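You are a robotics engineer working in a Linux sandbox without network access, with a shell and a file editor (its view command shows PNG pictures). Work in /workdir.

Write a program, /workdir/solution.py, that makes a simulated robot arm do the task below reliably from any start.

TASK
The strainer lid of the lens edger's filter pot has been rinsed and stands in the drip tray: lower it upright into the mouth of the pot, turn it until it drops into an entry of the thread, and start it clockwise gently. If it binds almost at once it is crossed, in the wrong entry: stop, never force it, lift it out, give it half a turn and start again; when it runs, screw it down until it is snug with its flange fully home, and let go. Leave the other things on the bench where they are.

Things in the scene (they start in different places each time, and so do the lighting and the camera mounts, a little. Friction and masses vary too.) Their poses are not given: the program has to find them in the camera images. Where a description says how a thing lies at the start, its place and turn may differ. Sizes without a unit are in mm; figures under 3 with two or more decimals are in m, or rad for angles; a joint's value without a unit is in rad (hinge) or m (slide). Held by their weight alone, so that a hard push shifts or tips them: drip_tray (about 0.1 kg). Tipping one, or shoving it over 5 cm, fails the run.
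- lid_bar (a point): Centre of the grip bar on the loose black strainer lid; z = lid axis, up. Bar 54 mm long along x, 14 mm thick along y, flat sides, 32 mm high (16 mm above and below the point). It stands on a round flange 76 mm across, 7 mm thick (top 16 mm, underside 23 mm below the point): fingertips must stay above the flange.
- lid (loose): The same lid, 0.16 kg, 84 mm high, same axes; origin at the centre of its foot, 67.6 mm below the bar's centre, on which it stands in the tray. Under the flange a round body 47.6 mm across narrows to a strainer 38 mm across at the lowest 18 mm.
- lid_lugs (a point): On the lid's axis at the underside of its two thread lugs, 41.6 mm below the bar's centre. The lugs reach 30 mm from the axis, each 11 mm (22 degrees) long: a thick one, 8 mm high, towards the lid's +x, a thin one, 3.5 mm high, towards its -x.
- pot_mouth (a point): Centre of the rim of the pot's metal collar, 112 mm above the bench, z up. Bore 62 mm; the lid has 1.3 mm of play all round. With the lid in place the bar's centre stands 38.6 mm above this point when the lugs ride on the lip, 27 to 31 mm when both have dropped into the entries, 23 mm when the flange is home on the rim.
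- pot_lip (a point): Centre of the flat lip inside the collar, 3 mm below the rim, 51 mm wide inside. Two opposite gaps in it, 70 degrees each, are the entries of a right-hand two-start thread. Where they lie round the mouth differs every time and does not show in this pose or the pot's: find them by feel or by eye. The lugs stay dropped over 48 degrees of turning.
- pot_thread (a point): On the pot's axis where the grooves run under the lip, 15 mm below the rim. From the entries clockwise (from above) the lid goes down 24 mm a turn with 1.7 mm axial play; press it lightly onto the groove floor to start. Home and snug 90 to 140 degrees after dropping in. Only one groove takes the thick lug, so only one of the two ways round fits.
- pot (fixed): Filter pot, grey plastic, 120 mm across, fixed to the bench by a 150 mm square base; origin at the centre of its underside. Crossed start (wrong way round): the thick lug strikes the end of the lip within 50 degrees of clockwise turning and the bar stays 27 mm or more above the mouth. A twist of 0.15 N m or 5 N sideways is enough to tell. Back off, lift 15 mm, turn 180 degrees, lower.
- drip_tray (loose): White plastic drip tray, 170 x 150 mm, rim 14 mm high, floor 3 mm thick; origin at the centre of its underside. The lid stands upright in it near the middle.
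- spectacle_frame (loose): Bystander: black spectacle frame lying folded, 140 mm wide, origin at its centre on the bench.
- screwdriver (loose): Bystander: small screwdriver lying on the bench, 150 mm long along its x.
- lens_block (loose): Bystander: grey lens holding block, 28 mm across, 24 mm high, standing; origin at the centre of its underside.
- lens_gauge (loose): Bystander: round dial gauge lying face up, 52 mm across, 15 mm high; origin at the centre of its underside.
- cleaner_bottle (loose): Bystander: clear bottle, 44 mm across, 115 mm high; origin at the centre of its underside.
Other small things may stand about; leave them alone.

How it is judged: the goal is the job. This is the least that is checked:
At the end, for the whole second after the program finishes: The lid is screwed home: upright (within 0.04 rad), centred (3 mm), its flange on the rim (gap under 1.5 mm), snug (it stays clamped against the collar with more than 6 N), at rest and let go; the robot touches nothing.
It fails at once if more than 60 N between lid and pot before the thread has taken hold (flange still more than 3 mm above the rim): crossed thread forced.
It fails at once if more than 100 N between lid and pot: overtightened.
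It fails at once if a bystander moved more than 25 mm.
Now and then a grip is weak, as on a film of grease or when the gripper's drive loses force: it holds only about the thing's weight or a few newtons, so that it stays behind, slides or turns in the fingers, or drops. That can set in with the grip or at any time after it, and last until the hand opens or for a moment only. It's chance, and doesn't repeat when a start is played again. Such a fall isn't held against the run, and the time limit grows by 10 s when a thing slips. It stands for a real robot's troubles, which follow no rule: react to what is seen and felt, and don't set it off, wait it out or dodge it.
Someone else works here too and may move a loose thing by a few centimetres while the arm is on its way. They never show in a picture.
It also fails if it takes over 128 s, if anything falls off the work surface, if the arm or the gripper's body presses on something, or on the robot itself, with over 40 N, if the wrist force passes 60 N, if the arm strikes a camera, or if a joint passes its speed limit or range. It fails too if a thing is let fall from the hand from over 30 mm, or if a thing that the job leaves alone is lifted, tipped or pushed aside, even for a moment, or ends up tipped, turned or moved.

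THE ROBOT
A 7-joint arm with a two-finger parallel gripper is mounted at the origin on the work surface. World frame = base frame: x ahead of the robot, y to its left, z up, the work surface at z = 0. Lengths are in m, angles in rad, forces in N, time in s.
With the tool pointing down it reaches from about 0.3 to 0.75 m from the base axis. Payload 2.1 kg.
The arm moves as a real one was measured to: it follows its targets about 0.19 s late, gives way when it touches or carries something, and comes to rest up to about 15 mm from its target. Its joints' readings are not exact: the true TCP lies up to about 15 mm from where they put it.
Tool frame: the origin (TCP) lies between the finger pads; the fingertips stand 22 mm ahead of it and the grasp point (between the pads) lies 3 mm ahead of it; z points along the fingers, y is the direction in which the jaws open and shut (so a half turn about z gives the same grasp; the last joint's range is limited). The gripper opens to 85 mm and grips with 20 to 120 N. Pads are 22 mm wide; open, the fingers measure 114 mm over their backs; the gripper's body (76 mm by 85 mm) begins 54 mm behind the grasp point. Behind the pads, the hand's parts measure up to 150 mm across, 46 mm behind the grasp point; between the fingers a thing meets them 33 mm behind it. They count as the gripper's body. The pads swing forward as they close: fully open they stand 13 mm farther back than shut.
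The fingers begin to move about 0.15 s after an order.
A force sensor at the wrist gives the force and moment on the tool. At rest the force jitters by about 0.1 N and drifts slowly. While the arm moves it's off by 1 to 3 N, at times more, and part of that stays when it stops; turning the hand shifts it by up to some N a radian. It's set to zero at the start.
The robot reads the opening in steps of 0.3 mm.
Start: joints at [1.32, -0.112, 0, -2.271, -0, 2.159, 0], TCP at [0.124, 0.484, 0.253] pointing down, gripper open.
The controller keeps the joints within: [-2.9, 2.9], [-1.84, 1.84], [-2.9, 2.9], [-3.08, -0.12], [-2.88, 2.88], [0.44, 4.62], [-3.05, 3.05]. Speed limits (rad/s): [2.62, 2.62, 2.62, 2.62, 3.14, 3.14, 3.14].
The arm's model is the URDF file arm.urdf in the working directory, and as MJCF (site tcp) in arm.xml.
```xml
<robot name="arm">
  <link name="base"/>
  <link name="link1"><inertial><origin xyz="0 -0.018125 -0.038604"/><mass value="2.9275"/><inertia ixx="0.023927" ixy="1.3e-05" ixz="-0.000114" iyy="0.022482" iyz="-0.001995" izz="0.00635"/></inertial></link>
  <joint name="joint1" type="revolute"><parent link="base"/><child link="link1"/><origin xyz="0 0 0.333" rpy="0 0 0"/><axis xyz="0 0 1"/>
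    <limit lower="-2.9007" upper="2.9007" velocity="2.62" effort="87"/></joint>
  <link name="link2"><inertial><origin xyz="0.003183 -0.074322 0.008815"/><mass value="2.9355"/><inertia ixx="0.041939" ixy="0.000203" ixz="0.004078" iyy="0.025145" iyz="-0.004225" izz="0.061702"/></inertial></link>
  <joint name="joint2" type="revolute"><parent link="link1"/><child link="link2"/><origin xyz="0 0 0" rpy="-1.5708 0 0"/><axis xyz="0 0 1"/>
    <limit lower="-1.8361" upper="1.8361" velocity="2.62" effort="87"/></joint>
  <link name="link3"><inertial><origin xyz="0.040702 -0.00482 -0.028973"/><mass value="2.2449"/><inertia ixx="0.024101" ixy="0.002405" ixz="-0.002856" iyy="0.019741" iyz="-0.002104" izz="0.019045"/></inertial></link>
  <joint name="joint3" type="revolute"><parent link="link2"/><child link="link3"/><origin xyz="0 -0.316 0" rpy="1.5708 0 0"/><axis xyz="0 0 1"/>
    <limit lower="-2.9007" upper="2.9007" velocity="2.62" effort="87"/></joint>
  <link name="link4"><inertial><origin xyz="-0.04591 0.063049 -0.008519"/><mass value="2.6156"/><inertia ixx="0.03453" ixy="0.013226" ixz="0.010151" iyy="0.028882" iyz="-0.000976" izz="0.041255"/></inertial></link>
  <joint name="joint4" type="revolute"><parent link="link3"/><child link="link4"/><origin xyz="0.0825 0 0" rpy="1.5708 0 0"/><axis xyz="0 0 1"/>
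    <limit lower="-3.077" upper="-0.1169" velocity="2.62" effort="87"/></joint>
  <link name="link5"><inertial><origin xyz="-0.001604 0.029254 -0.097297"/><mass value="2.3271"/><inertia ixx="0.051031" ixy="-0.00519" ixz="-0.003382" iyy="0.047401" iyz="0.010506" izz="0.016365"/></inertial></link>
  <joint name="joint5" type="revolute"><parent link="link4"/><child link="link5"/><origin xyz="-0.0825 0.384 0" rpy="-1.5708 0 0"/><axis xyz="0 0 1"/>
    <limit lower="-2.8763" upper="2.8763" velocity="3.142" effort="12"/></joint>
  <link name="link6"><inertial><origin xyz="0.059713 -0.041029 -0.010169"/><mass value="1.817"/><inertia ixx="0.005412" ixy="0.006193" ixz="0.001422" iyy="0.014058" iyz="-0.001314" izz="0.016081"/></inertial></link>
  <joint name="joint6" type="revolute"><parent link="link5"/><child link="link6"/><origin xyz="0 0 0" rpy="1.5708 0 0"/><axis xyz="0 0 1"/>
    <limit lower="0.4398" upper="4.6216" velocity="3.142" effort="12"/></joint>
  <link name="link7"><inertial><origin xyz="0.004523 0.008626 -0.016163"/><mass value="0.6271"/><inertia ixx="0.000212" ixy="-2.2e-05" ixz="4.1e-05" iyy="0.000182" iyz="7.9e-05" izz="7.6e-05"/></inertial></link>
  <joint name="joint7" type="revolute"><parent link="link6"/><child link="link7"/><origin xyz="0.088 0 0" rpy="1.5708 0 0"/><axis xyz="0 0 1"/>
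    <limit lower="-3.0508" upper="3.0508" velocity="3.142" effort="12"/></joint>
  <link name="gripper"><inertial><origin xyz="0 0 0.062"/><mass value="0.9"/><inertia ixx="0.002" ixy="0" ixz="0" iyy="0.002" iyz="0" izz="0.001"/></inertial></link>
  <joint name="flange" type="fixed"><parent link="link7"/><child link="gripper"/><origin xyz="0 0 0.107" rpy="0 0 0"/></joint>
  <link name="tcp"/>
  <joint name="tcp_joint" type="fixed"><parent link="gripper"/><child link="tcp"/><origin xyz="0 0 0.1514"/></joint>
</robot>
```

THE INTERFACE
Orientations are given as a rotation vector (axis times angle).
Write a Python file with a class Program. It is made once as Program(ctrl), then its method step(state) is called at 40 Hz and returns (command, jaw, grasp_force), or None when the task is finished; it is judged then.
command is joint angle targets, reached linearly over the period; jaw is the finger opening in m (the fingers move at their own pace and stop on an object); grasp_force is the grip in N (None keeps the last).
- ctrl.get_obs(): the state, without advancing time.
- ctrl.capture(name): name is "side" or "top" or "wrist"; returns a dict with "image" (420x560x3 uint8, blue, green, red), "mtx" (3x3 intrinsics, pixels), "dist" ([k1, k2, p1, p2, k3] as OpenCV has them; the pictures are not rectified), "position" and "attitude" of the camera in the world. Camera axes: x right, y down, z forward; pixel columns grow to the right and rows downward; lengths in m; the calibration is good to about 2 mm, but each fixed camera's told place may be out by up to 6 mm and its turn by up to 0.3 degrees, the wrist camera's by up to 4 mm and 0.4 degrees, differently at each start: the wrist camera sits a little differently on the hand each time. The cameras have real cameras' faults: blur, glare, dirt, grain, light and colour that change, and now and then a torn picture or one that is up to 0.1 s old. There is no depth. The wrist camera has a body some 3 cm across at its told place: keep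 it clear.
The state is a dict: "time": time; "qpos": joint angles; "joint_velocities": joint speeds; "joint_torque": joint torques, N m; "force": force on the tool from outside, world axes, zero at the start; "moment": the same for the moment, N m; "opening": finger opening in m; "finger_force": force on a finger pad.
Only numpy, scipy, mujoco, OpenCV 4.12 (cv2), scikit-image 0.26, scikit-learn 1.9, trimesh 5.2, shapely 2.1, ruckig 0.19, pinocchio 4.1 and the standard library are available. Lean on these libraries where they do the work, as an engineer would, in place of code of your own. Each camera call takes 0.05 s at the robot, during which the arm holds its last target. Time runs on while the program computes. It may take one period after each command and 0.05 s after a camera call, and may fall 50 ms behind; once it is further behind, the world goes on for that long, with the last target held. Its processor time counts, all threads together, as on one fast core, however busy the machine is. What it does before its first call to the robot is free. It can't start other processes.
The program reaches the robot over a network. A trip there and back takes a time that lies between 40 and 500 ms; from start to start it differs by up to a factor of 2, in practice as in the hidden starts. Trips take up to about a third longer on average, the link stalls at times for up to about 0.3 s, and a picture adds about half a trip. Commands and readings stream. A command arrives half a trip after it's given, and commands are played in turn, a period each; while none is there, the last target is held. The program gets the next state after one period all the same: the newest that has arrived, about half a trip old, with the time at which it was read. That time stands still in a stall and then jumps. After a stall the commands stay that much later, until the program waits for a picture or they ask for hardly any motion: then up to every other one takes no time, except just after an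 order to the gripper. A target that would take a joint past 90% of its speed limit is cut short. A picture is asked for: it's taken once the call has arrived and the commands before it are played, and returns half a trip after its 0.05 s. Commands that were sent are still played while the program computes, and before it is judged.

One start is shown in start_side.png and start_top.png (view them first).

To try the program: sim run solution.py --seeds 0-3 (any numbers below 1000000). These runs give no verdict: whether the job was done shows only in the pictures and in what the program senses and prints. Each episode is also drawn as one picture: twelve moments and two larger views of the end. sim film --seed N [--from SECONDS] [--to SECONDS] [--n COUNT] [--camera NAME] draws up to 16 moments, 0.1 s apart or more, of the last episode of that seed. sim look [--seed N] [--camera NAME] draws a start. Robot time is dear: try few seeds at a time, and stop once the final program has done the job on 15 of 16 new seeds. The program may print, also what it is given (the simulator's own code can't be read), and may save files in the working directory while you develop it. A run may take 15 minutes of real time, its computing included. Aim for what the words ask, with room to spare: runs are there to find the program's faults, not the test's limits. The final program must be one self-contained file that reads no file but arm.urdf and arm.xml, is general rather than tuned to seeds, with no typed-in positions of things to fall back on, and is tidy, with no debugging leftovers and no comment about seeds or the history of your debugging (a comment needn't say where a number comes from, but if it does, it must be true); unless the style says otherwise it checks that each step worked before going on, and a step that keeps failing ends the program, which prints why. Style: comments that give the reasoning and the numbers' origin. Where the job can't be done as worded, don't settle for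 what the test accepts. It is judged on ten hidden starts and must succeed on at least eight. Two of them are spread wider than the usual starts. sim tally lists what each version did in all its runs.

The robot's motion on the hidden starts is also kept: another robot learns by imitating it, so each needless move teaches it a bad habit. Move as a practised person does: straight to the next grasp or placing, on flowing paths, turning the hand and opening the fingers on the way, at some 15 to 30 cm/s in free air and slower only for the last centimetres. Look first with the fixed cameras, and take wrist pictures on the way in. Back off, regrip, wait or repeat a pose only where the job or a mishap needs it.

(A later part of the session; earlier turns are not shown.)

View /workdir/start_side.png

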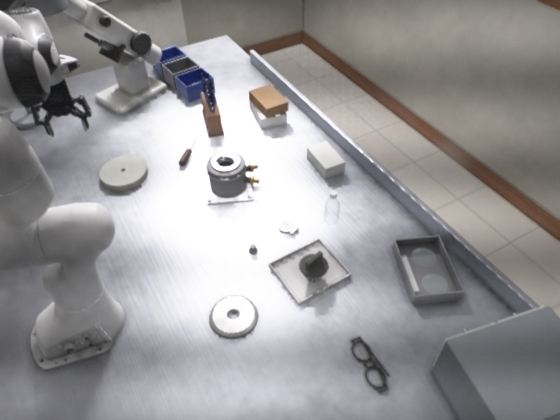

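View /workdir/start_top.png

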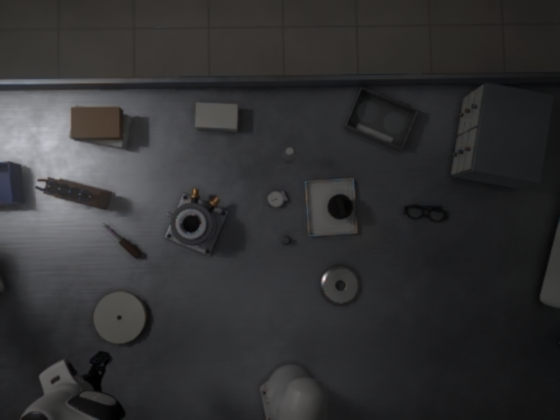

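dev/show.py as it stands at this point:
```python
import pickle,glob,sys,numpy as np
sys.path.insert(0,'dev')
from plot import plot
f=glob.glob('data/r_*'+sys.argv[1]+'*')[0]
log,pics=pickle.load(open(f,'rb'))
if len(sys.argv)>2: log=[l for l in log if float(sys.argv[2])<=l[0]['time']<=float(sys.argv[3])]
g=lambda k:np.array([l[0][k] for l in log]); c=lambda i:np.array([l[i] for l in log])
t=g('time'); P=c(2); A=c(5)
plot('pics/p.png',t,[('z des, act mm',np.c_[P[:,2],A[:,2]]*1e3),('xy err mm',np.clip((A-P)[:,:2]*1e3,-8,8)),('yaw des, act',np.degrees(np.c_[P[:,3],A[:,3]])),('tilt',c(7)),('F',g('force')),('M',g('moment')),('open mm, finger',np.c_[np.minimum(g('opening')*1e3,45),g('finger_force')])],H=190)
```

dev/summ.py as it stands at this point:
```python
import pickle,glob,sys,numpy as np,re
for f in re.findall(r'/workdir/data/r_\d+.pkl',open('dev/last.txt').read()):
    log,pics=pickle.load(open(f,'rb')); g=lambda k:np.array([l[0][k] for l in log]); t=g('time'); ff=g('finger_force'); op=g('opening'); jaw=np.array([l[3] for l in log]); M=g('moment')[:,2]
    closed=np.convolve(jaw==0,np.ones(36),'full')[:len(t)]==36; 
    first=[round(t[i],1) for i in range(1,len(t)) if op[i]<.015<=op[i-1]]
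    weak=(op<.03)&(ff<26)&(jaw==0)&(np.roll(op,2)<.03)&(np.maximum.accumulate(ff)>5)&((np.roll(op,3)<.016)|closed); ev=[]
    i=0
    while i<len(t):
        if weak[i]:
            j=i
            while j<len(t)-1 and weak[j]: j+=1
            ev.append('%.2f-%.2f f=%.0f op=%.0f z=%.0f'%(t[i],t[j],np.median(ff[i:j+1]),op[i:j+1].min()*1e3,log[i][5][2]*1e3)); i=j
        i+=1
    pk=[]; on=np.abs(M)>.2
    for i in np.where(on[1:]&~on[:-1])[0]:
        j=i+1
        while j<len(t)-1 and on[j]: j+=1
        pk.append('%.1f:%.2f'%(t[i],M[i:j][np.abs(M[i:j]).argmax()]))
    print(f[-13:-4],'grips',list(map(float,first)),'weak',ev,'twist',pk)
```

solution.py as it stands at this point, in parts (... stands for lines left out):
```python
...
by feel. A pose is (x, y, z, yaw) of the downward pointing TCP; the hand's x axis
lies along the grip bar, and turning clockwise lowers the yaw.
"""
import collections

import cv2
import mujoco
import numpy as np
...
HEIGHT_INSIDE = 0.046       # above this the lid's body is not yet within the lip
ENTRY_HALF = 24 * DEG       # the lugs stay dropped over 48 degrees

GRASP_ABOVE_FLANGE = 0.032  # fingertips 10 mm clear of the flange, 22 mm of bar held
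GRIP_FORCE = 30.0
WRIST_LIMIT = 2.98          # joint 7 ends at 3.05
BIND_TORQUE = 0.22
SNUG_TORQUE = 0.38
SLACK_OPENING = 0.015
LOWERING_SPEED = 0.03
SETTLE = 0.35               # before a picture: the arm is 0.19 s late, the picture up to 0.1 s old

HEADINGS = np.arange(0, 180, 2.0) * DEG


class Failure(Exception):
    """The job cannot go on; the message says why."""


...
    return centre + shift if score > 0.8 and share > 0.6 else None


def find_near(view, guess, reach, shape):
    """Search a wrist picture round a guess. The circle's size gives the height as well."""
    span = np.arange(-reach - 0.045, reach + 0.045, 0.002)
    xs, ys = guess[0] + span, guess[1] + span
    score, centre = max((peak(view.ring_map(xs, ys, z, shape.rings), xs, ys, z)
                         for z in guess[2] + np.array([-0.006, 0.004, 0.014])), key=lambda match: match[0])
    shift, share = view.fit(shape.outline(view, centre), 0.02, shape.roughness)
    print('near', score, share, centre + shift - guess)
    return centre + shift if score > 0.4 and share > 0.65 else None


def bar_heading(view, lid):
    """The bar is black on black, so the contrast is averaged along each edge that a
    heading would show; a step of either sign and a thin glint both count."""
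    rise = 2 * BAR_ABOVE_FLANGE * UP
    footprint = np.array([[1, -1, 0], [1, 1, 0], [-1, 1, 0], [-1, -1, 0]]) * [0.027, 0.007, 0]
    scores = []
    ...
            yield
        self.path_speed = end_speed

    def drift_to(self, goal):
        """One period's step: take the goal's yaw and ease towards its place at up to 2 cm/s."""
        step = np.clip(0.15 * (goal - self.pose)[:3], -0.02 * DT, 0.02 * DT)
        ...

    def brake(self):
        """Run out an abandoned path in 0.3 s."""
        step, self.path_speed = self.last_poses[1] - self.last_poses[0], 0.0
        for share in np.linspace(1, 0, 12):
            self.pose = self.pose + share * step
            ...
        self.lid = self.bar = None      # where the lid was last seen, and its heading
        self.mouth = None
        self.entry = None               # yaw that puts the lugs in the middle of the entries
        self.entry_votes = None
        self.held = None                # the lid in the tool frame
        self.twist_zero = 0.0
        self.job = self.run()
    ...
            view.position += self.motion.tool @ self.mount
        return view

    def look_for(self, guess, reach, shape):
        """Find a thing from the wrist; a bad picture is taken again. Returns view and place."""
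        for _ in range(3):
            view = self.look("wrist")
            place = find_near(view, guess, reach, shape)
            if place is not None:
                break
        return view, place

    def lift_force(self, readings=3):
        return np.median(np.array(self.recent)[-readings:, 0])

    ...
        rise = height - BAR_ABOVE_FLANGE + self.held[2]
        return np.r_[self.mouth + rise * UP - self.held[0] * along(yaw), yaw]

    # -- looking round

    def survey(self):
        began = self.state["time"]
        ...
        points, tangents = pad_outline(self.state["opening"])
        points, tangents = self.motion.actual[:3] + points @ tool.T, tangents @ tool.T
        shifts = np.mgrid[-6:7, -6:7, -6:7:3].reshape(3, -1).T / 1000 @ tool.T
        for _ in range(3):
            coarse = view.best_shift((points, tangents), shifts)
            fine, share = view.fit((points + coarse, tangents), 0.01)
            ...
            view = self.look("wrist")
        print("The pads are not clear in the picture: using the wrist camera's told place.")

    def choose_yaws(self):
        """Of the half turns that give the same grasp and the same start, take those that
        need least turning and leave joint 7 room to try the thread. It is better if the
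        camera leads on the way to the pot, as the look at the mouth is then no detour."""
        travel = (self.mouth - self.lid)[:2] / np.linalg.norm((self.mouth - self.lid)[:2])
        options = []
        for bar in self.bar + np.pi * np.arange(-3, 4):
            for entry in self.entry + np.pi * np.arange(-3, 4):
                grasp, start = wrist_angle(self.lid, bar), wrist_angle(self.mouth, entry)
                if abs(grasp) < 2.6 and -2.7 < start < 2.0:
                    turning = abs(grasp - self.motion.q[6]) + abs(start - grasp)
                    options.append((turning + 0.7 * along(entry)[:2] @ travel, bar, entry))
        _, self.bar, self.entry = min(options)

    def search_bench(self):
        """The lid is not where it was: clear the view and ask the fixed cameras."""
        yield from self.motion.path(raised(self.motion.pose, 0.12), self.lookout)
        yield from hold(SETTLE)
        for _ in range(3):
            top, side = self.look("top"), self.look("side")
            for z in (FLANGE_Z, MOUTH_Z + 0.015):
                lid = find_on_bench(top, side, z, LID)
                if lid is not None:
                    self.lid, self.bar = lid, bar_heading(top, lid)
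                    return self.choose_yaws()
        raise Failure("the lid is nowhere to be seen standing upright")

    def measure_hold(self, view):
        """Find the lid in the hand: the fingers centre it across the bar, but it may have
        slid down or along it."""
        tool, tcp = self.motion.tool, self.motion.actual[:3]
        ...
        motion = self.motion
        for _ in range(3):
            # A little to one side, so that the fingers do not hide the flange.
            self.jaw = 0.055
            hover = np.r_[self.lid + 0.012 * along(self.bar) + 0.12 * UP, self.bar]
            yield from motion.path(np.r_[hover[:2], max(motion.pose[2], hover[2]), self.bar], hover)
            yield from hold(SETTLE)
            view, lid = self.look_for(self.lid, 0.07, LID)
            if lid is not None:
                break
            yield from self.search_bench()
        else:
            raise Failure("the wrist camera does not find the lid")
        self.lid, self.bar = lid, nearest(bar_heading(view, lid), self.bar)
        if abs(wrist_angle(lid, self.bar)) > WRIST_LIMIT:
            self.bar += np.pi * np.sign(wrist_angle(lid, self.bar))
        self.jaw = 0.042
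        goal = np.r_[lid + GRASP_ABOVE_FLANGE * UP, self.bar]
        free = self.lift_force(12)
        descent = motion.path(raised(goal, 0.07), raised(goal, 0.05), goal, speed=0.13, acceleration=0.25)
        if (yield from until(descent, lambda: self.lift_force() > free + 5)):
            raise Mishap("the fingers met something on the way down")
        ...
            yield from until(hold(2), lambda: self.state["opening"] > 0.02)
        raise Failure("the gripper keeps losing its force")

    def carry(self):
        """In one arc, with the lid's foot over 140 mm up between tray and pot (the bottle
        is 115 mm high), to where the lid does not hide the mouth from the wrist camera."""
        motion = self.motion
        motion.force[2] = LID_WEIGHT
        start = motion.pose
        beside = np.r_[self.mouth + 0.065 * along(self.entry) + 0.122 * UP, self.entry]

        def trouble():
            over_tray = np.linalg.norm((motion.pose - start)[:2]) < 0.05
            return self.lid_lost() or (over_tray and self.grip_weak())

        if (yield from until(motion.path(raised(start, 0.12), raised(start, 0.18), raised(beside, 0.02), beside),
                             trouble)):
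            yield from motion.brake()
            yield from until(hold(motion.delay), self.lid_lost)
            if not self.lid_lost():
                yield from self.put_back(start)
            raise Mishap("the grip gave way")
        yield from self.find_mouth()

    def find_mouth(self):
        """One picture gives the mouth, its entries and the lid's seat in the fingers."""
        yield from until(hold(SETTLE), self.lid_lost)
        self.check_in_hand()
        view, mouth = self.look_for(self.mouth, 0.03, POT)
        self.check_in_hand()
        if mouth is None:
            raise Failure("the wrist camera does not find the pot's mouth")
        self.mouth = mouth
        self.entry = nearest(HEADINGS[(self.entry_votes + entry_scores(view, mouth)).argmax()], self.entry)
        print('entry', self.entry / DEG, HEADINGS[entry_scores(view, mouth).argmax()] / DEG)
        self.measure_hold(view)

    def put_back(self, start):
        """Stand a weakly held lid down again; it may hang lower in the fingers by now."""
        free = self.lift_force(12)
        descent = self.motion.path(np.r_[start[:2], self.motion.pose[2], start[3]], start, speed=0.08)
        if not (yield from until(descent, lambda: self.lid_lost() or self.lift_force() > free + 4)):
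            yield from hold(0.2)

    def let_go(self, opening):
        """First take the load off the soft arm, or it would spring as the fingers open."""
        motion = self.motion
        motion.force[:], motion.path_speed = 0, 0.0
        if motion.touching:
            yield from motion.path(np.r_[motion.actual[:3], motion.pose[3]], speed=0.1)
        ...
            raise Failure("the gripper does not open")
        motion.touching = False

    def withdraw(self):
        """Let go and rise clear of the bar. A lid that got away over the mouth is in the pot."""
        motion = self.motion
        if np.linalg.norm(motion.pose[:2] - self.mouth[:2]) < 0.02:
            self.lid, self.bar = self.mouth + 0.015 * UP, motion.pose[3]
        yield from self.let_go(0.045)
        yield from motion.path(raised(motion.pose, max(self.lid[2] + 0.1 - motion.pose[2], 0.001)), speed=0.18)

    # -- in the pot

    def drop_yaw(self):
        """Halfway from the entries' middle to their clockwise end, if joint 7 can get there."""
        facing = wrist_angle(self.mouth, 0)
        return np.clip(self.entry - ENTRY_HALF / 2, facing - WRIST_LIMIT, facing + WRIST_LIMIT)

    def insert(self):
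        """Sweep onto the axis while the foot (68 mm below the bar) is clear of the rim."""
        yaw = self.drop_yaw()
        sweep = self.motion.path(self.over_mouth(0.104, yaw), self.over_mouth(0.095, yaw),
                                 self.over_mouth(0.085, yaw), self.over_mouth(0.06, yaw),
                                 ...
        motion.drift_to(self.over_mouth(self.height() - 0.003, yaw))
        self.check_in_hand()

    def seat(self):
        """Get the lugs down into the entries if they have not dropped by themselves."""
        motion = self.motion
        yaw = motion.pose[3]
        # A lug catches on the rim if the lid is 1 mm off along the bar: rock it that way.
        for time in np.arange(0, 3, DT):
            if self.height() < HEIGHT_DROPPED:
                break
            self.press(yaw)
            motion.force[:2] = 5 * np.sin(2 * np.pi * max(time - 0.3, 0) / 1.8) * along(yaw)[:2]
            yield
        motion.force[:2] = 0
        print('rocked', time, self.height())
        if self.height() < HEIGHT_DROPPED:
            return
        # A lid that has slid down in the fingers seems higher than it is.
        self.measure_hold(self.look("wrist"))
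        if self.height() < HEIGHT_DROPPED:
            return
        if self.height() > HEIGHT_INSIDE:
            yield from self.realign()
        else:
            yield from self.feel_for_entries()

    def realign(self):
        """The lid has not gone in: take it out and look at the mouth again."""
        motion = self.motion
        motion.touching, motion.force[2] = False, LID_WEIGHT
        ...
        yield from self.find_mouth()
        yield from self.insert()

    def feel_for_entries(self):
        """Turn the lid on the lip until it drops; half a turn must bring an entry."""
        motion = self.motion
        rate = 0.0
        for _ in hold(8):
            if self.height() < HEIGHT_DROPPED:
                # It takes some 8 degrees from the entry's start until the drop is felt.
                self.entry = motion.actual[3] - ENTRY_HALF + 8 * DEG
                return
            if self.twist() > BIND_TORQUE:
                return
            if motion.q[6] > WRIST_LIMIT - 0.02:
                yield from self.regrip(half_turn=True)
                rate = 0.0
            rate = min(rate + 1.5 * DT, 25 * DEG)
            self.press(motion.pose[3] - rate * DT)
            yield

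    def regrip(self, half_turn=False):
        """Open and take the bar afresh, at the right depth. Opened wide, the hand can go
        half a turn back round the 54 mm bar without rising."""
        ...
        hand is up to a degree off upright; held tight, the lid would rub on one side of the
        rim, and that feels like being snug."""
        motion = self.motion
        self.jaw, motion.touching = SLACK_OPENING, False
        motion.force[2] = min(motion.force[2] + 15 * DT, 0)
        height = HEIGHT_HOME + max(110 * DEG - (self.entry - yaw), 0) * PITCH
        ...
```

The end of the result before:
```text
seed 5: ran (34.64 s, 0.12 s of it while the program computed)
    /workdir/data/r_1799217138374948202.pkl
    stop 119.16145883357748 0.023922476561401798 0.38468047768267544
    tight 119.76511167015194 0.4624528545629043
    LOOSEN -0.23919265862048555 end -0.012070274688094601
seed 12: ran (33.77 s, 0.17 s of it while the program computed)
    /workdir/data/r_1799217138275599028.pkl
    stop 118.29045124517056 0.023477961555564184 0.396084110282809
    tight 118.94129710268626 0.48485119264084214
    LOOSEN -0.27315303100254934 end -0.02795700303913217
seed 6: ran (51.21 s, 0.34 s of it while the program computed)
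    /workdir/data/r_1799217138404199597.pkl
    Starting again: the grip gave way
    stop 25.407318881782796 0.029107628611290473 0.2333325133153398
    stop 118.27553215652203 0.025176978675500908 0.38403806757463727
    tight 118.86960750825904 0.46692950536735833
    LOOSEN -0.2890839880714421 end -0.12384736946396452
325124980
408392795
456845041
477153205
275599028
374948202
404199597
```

```bash
cd /workdir; python dev/show.py 404199597 30 52; cp pics/p.png pics/p1.png;  python dev/show.py 275599028 15 34; printf "/workdir/data/r_1799217138404199597.pkl" > dev/last.txt; python dev/summ.py
```

View /workdir/pics/p1.png

View /workdir/pics/p.png

```text
404199597 grips [8.4, 15.1, 43.2] weak ['8.62-10.19 f=5 op=14 z=92'] twist ['24.9:0.45', '38.6:0.53', '43.2:0.52', '45.5:-0.30']
```

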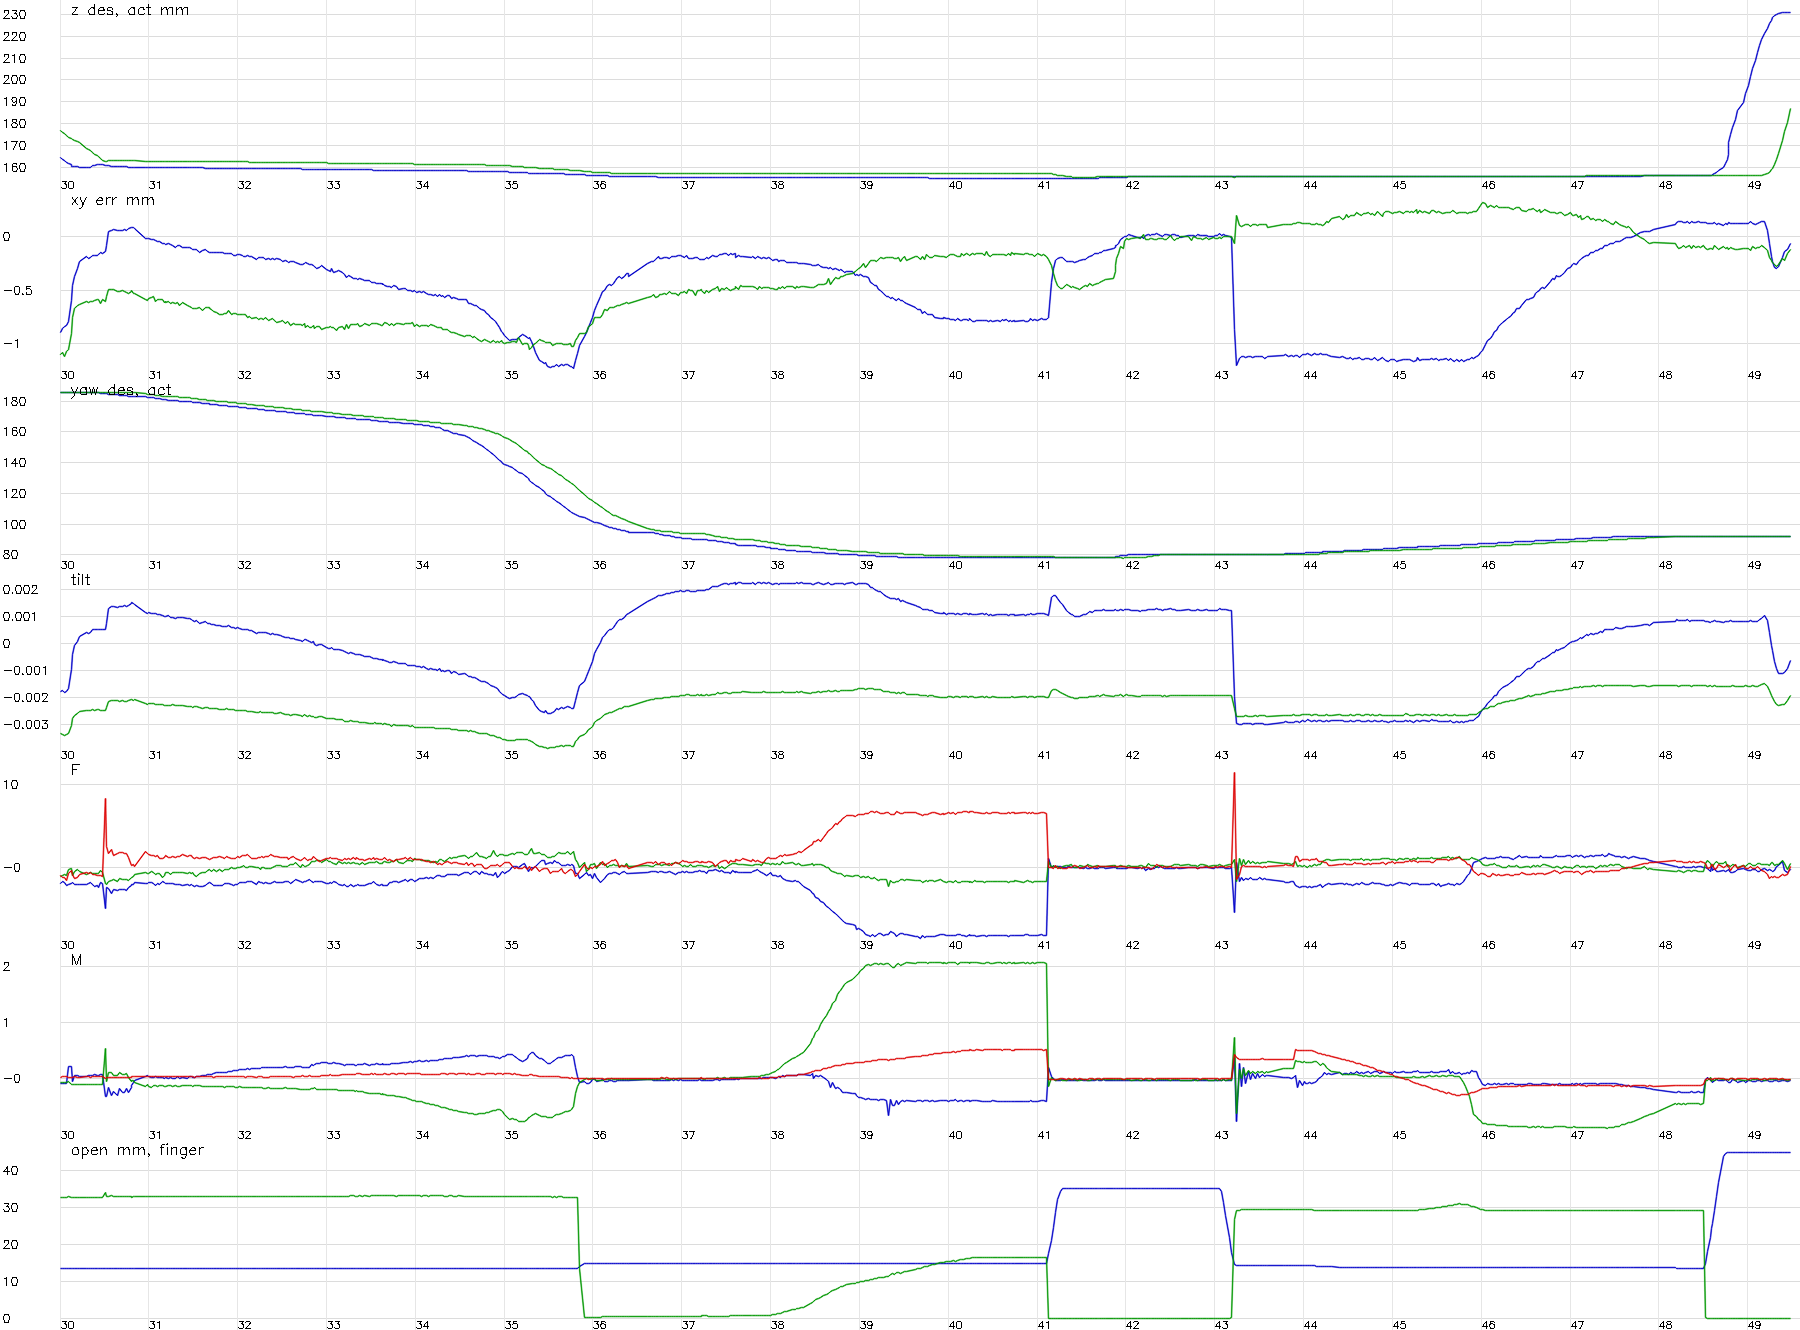

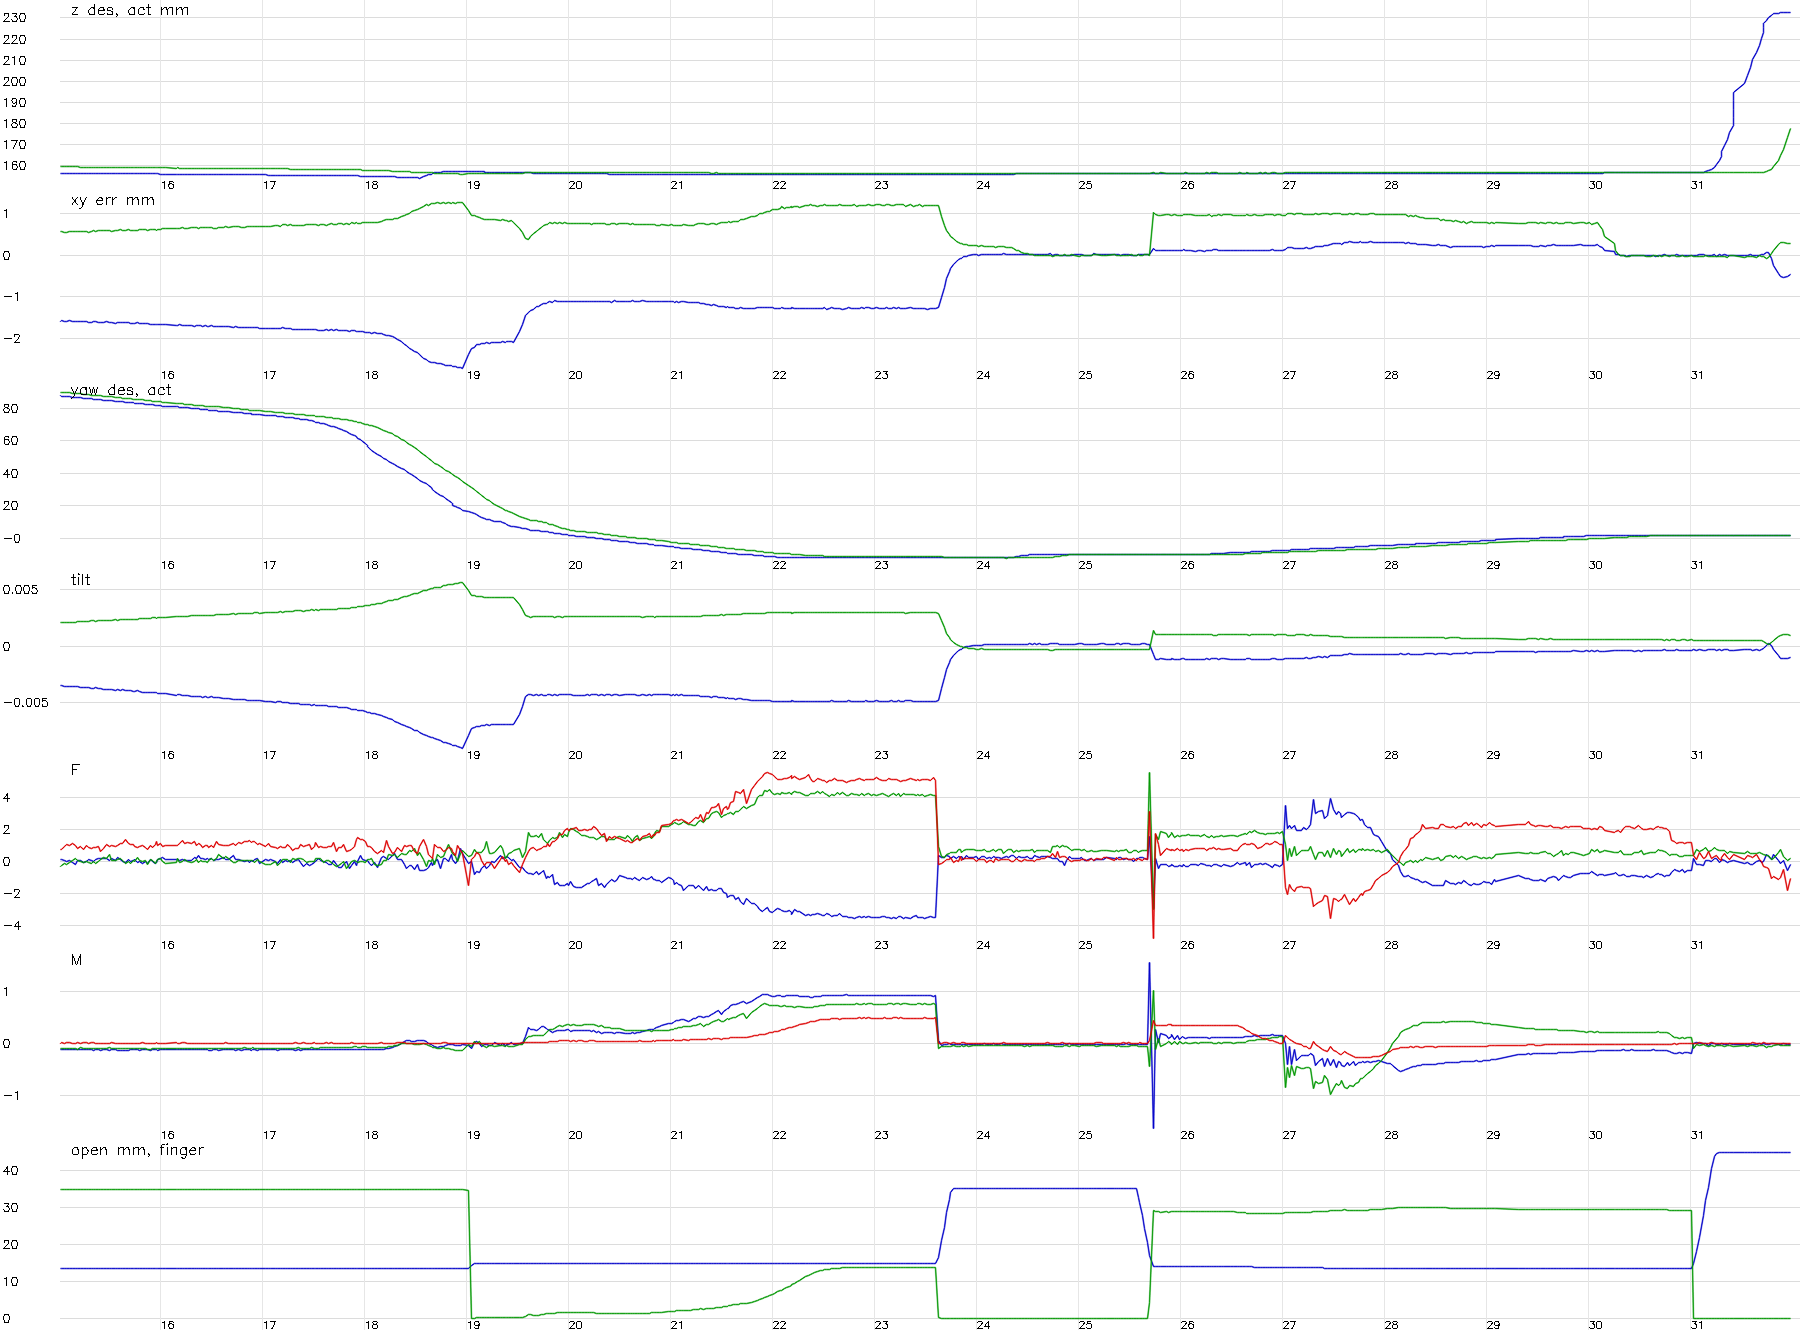

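```bash
cd /workdir; python - <<'E'
s=open('solution.py').read()
def R(a,b):
    global s
    assert s.count(a)==1,a
    s=s.replace(a,b)
def B(a,b,new):
    global s
    i=s.index(a); j=s.index(b,i); s=s[:i]+new+s[j:]
R("self.jaw, motion.touching = SLACK_OPENING, False","self.jaw, motion.touching = SLACK_OPENING, True")
B("GRASP_ABOVE_FLANGE = 0.032","HEADINGS =",'''GRASP_ABOVE_FLANGE = 0.032  # fingertips 10 mm clear of the flange, 22 mm of bar held
GRIP_FORCE = 30.0
SLACK_OPENING = 0.015       # 1 mm more than the bar
WRIST_LIMIT = 2.98          # joint 7 ends at 3.05
REACH = 0.745               # at carrying height the elbow is straight some 4 cm further out
LOWERING_SPEED = 0.03
SETTLE = 0.35               # before a picture: the arm is 0.19 s late, the picture up to 0.1 s old
# A good start was measured to drag with up to 0.11 N m, so the task's 0.15 leaves little room.
BIND_TORQUE = 0.22
# The twist ends near 0.5 N m. With 4 mm/rad of pitch and a friction of about 0.25 (measured
# on the lip) at radii of 28 and 34 mm, that clamps with some 25 N: well within 6 to 100 N.
SNUG_TORQUE = 0.38

''')
B("def find_near(","def bar_heading",'''def find_near(view, guess, reach, shape):
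    """Search a wrist picture round a guess. The circle's size gives the height as well.
    Returns the centre, or None, and whether enough of the outline was seen to rely on it."""
    span = np.arange(-reach - 0.045, reach + 0.045, 0.002)
    xs, ys = guess[0] + span, guess[1] + span
    score, centre = max((peak(view.ring_map(xs, ys, z, shape.rings), xs, ys, z)
                         for z in guess[2] + np.array([-0.006, 0.004, 0.014])), key=lambda match: match[0])
    if score < 0.4:
        return None, False
    shift, share = view.fit(shape.outline(view, centre), 0.02, shape.roughness)
    print('near', score, share, centre + shift - guess)
    return (centre + shift, True) if share > 0.65 else (centre, False)


''')
B("    def look_for(","    def lift_force",'''    def look_for(self, guess, reach, shape):
        """Find a thing from the wrist; a bad picture is taken again."""
        for _ in range(2):
            view = self.look("wrist")
            place, sure = find_near(view, guess, reach, shape)
            if sure:
                break
        return view, place, sure

''')
B("    def choose_yaws(","    def search_bench",'''    def choose_yaws(self):
        """Choose among the half turns that give the same grasp and the same start, and the
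        yaw for the look at the mouth: least turning and least detour (10 cm count as 1 rad),
        within reach, and with room for joint 7 to try the thread."""
        half_turns = np.pi * np.arange(-3, 4)
        options = []
        for bar, entry, aside in itertools.product(self.bar + half_turns, self.entry + half_turns,
                                                   np.arange(-120, 121, 15) * DEG):
            viewpoint = self.viewpoint(entry + aside)
            grasp, start = wrist_angle(self.lid, bar), wrist_angle(self.mouth, entry)
            look = start - aside
            if max(abs(grasp), abs(look)) < 2.7 and -2.7 < start < 2.0:
                turning = abs(grasp - self.motion.q[6]) + abs(look - grasp) + 1.3 * abs(aside)
                way = np.linalg.norm((viewpoint[:3] - self.lid)[:2])
                overreach = max(np.linalg.norm(viewpoint[:2]) - REACH, 0)
                options.append((turning + 10 * way + 1000 * overreach, bar, entry, entry + aside))
        _, self.bar, self.entry, self.look_yaw = min(options)

''')
R("import collections\n","import collections\nimport itertools\n")
R('''        self.entry_votes = None
''','''        self.entry_votes = None         # the top camera's opinion on the entries
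        self.look_yaw = None            # the hand's yaw while it looks at the mouth
''')
R('''    # -- looking round
''','''    def viewpoint(self, yaw):
        """Beside the mouth, so that the held lid does not hide it from the wrist camera,
        with the lid's foot 38 mm above the rim."""
        return np.r_[self.mouth + 0.065 * along(yaw) + 0.122 * UP, yaw]

    # -- looking round
''')
B("    def search_bench(","    def measure_hold",'''    def search_bench(self):
        """The lid is not where it was: clear the view and ask the fixed cameras."""
        yield from self.motion.travel(self.lookout)
        yield from hold(SETTLE)
        for _ in range(3):
            top, side = self.look("top"), self.look("side")
            for z in (FLANGE_Z, MOUTH_Z + 0.015):
                self.lid = find_on_bench(top, side, z, LID)
                if self.lid is not None:
                    self.bar = bar_heading(top, self.lid)
                    self.choose_yaws()
                    return
        raise Failure("the lid is nowhere to be seen standing upright")

''')
R('''    def drift_to(''','''    def travel(self, goal):
        """With the empty hand: keep up until over the goal, and swing round the robot's base
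        where the straight way would pass close to it."""
        top = max(self.pose[2], goal[2])
        middle, over = (self.pose + goal) / 2, goal.copy()
        clearance = min(0.42, np.hypot(*self.pose[:2]), np.hypot(*goal[:2]))
        middle[:2] *= max(1, clearance / np.hypot(*middle[:2]))
        middle[2] = over[2] = top
        yield from self.path(middle, over, goal)

    def drift_to(''')
B("        for _ in range(3):\n            # A little","        self.lid, self.bar = lid, nearest",'''        self.jaw = 0.055
        for _ in range(4):
            if self.lid is None:
                yield from self.search_bench()
            # A little to one side, so that the fingers do not hide the flange. The search
            # is wide, as someone may have moved the lid since it was last seen.
            yield from motion.travel(np.r_[self.lid + 0.012 * along(self.bar) + 0.12 * UP, self.bar])
            yield from hold(SETTLE)
            view, self.lid, sure = self.look_for(self.lid, 0.07, LID)
            if sure:
                break
        else:
            raise Failure("the wrist camera does not find the lid")
''')
B("        self.lid, self.bar = lid, nearest","        free = self.lift_force(12)\n        descent = motion.path(raised(goal",'''        self.bar = nearest(bar_heading(view, self.lid), self.bar)
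        if abs(wrist_angle(self.lid, self.bar)) > WRIST_LIMIT:
            self.bar += np.pi * np.sign(wrist_angle(self.lid, self.bar))
        self.jaw = 0.042
        goal = np.r_[self.lid + GRASP_ABOVE_FLANGE * UP, self.bar]
''')
B("    def carry(","    def put_back",'''    def carry(self):
        """In one arc, the lid's foot some 15 cm up between tray and pot (the bottle is 11.5)."""
        motion = self.motion
        motion.force[2] = LID_WEIGHT
        start, end = motion.pose, self.viewpoint(self.look_yaw)

        def trouble():
            # Once past the tray the pot is the nearest safe place for a weakly held lid.
            over_tray = np.linalg.norm((motion.pose - start)[:2]) < 0.05
            return self.lid_lost() or (over_tray and self.grip_weak())

        if (yield from until(motion.path(raised(start, 0.12), raised(start, 0.18), raised(end, 0.02), end), trouble)):
            yield from motion.brake()
            # Shut fingers must not be sent down onto a lid that has already left them.
            if not (yield from until(hold(motion.delay), self.lid_lost)):
                yield from self.put_back(start)
            raise Mishap("the grip gave way")

    def find_mouth(self):
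        """One picture gives the mouth, its entries and the lid's seat in the fingers."""
        for _ in range(3):
            yield from until(hold(SETTLE), self.lid_lost)
            self.check_in_hand()
            view, mouth, sure = self.look_for(self.mouth, 0.03, POT)
            self.check_in_hand()
            if mouth is not None:
                self.mouth = mouth
            if sure:
                break
            # Further off, the lid hides less, and glare falls elsewhere.
            aside = np.r_[0.015 * along(self.look_yaw) + 0.01 * UP, 0]
            yield from self.motion.path(self.viewpoint(self.look_yaw) + aside)
        else:
            raise Failure("the wrist camera does not find the pot's mouth")
        self.entry = nearest(HEADINGS[(self.entry_votes + entry_scores(view, mouth)).argmax()], self.entry)
        print('entry', self.entry / DEG, HEADINGS[entry_scores(view, mouth).argmax()] / DEG, self.look_yaw / DEG)
        self.measure_hold(view)

''')
R("motion.force[:], motion.path_speed = 0, 0.0","motion.force[:] = 0")
R("step, self.path_speed = self.last_poses[1] - self.last_poses[0], 0.0","step = self.last_poses[1] - self.last_poses[0]")
B("    def withdraw(","    # -- in the pot",'''    def withdraw(self):
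        """Let go and rise clear of the bar. The lid is then expected below the hand if that
        is the pot or where it was picked up; anywhere else it has to be searched for."""
        motion = self.motion
        if np.linalg.norm(motion.pose[:2] - self.mouth[:2]) < 0.02:
            self.lid, self.bar = self.mouth + 0.015 * UP, motion.pose[3]
        yield from self.let_go(0.045)
        if motion.pose[2] < self.lid[2] + 0.1:
            yield from motion.path(raised(motion.pose, self.lid[2] + 0.11 - motion.pose[2]), speed=0.18)
        if np.linalg.norm(motion.pose[:2] - self.lid[:2]) > 0.12:
            self.lid = None

''')
R('''        """Sweep onto the axis while the foot (68 mm below the bar) is clear of the rim."""
''','''        """Look, then sweep onto the axis while the foot (68 mm below the bar) clears the rim."""
        yield from self.find_mouth()
''')
B("    def seat(","    def feel_for_entries",'''    def seat(self):
        """Get the lugs down into the entries if they have not dropped by themselves."""
        motion = self.motion
        yaw = motion.pose[3]
        if self.height() > HEIGHT_INSIDE:
            print("The lid has not gone in: looking at the mouth again.")
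            motion.touching, motion.force[2] = False, LID_WEIGHT
            yield from motion.path(self.over_mouth(0.1, yaw), self.over_mouth(0.11, yaw),
                                   self.viewpoint(self.look_yaw), speed=0.15)
            yield from self.insert()
            return
        # A lug catches on the rim if the lid is 1 mm off along the bar: rock it that way.
        for time in np.arange(0, 3, DT):
            if self.height() < HEIGHT_DROPPED:
                break
            self.press(yaw)
            motion.force[:2] = 5 * np.sin(2 * np.pi * max(time - 0.3, 0) / 1.8) * along(yaw)[:2]
            yield
        motion.force[:2] = 0
        print('rocked', time, self.height())
        if self.height() > HEIGHT_DROPPED:
            # A lid that has slid down in the fingers seems higher than it is.
            self.measure_hold(self.look("wrist"))
            yield from self.feel_for_entries()

''')
B("    def feel_for_entries","    def regrip",'''    def feel_for_entries(self):
        """Turn the lid on the lip until it drops; half a turn must bring an entry."""
        motion = self.motion
        rate, began = 0.0, motion.actual[3]
        for _ in hold(8):
            if self.height() < HEIGHT_DROPPED or self.twist() > BIND_TORQUE:
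                break
            if motion.q[6] > WRIST_LIMIT - 0.02:
                yield from self.regrip(half_turn=True)
                rate = 0.0
            rate = min(rate + 1.5 * DT, 25 * DEG)
            self.press(motion.pose[3] - rate * DT)
            yield
        if self.height() < HEIGHT_DROPPED and abs(motion.actual[3] - began) > 5 * DEG:
            # It takes some 8 degrees from the entry's start until the drop is felt.
            self.entry = motion.actual[3] - ENTRY_HALF + 8 * DEG

''')
open('solution.py','w').write(s)
E
cat > dev/inj.txt <<'E'

_P0=Program
class Program(_P0):
    MODE='@@'
    done=False
    def survey(self):
        _P0.survey(self)
        if self.MODE=='moved': self.inj=True
    def choose_yaws(self):
        _P0.choose_yaws(self)
        if self.MODE=='moved' and not self.done: self.lid=self.lid-.045*along(self.bar); self.bar+=.5; self.done=True
        if self.MODE=='gone' and not self.done: self.lid=self.lid+[-.13,0.13*np.sign(self.lid[1]),0]; self.done=True
    def find_mouth(self):
        yield from _P0.find_mouth(self)
        if self.done: return
        if self.MODE=='entry': self.entry-=50*DEG; self.done=True
        if self.MODE=='off3': self.mouth=self.mouth+.0035*along(self.entry); self.done=True
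        if self.MODE=='off15': self.mouth=self.mouth+.016*along(self.entry); self.done=True
    def other_way_round(self):
        for i,_ in enumerate(_P0.other_way_round(self)):
            if self.MODE=='potslip' and not self.done:
                if i==15: self.jaw=.017
                if i==75: self.jaw=0; self.done=True
            yield
    def carry(self):
        for i,_ in enumerate(_P0.carry(self)):
            if self.MODE=='drop' and not self.done:
                if i==30: self.jaw=.017
                if i==42: self.jaw=0; self.done=True
            yield
E
cat > dev/inj.sh <<'E'
cd /workdir; : > dev/last.txt
for p in "$@"; do m=${p%:*}; s=${p#*:}; (cat solution.py; sed "s/@@/$m/" dev/inj.txt; cat dev/wrap.txt) > dev/i_$m.py; (sim run dev/i_$m.py --seeds $s-$s > dev/o_$m.txt) & done; wait
for p in "$@"; do m=${p%:*}; echo "=== $m"; grep -v "printed:\|bench\|mount\|delay" dev/o_$m.txt | sed 's/(forces smoothed.*limit)//'; cat dev/o_$m.txt >> dev/last.txt; done; python dev/summ.py
E
sh dev/inj.sh entry:14 off3:15 moved:16 potslip:8
```

```text
=== entry
seed 14: ran (82.39 s, 0.71 s of it while the program computed)
  peaks : {'wrist_N': 6.77, 'joint_speed': 0.66}
    /workdir/data/r_1799217410829692482.pkl
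    survey [0.4634 0.1217 0.0546] [ 0.6233 -0.1241  0.112 ] 170.0 142.0
    near 0.8770751 0.9333333333333333 [ 0.012  -0.0057  0.0026]
    near 0.6541654 0.9111111111111111 [ 0.0086 -0.0113  0.0038]
    entry -40.00000000000001 140.0 -38.0
    in hand [ 0.7108  0.6353 30.8516] [-1.6621  0.5626 -1.8261] 0.9074074074074074
    landed 0.04039383175025907 [-0.5315  0.3818 12.3938 -0.8986]
    rocked 2.975 0.0404847742297445
    in hand [-0.1203  0.2813 29.9385] [-0.0435  0.2388 -0.8763] 0.7962962962962963
    stop 6.689173742251914 0.02978176156846868 0.22363398722552882
    Crossed: trying the other way round.
    landed 0.03300530851097877 [  1.0552   0.6876 -24.9947   6.5159]
    Starting again: the lid turns without coming home
    near 0.8199012 0.8777777777777778 [ 0.0007 -0.0017 -0.    ]
    stop 100.06297801515649 0.024986417315955217 0.4301069239859509
    The lid is screwed home.
seed 14 drawn, picture: /workdir/pics/film_41_14.png
1 run
=== off3
seed 15: ran (94.71 s, 0.9 s of it while the program computed)
  peaks : {'wrist_N': 9.85, 'joint_speed': 0.66}
    /workdir/data/r_1799217410960630058.pkl
    survey [ 0.6345 -0.2116  0.0546] [0.6476 0.2231 0.112 ] 42.0 166.0
    near 0.823362 0.8555555555555555 [ 0.0084 -0.0109  0.0068]
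    near 0.6960351 0.8888888888888888 [ 0.0107 -0.0066  0.0044]
    entry -15.999999999999996 164.0 -13.999999999999995
    in hand [ 0.066   0.3325 32.1354] [-1.1851 -0.1262 -0.4201] 0.9259259259259259
    landed 0.04475726421155263 [-0.4471  0.5656 16.7573 -1.7077]
    rocked 2.975 0.04486064337144441
    in hand [-0.5266 -0.0631 31.9253] [-0.0641 -0.659  -2.045 ] 0.7818181818181819
    rocked 0.07500000000000001 0.034823583516753576
    stop 23.02034985522428 0.03121668940376965 0.2240165902601781
    Crossed: trying the other way round.
    landed 0.032160546141636215 [ -2.3819   0.8215 -25.8395   8.616 ]
    Starting again: the lid turns without coming home
    near 0.63155216 0.5333333333333333 [-0.0172 -0.0052  0.0098]
    near 0.6278978 0.5333333333333333 [-0.0164 -0.0072 -0.0001]
    near 0.6305702 0.6666666666666666 [-0.0026 -0.0009 -0.005 ]
    stop 116.17669473331179 0.02405396974783719 0.3981637281510697
    The lid is screwed home.
seed 15 drawn, picture: /workdir/pics/film_40_15.png
1 run
=== moved
seed 16: ran (30.58 s, 0.18 s of it while the program computed)
  peaks : {'wrist_N': 3.5, 'joint_speed': 0.66}
    /workdir/data/r_1799217410933004200.pkl
    survey [0.4335 0.2772 0.0546] [ 0.5567 -0.1989  0.112 ] 164.0 96.0
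    near 0.80601573 0.9333333333333333 [ 0.0554 -0.0044  0.0044]
    near 0.719706 0.9888888888888889 [ 0.0104 -0.0023  0.0043]
    entry -83.99999999999999 96.0 -83.99999999999999
    in hand [ 0.7632 -0.1962 31.2404] [-0.8153 -0.0093 -1.0361] 0.8727272727272727
    landed 0.03443755661702877 [-0.8166  1.1993  6.4376 -1.9126]
    stop 120.99797199235624 0.02590332098501938 0.3855396954160129
    The lid is screwed home.
seed 16 drawn, picture: /workdir/pics/film_42_16.png
1 run
=== potslip
seed 8: ran (44.66 s, 0.33 s of it while the program computed)
  peaks : {'wrist_N': 8.33, 'joint_speed': 0.59}
    /workdir/data/r_1799217410819299230.pkl
    survey [ 0.5556 -0.2471  0.0546] [0.5227 0.2722 0.112 ] 166.0 126.0
    near 0.8312943 0.9222222222222223 [ 0.0063 -0.0045  0.0035]
    near 0.7169714 0.9444444444444444 [0.0096 0.0025 0.004 ]
    entry -60.00000000000001 119.99999999999999 -54.0
    in hand [ 0.2097  0.4925 32.3487] [-0.5934 -0.6264 -3.3723] 0.8518518518518519
    landed 0.034667269491227254 [-1.4845 -0.1904  6.664  -1.3507]
    stop 25.55707499721134 0.029105970555175914 0.24384225866647982
    Crossed: trying the other way round.
    Starting again: the lid slipped out of the fingers
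    near 0.78025424 0.8444444444444444 [-0.0026  0.0007 -0.0007]
    stop 25.49379984475203 0.029854673935596848 0.22539019724599546
    Crossed: trying the other way round.
    landed 0.03431047563123871 [-0.227  -0.9846  6.3073 -0.5926]
    stop 119.48923773220268 0.027230388499024788 0.3829235555723719
    The lid is screwed home.
seed 8 drawn, picture: /workdir/pics/film_43_8.png
1 run
829692482 grips [7.5, 25.5, 50.6, 61.8] weak ['50.50-50.58 f=15 op=14 z=165'] twist ['31.7:0.43', '77.4:0.21', '78.3:0.69']
960630058 grips [9.2, 29.2, 57.4, 69.5] weak ['29.12-29.19 f=6 op=14 z=176', '57.34-57.42 f=13 op=14 z=165', '69.48-69.53 f=6 op=15 z=162'] twist ['36.9:0.31', '90.4:0.43']
933004200 grips [6.5, 24.4] weak [] twist ['27.0:0.46']
819299230 grips [8.3, 20.1, 25.4] weak [] twist ['17.6:0.37', '27.4:0.35', '40.6:0.47']
```

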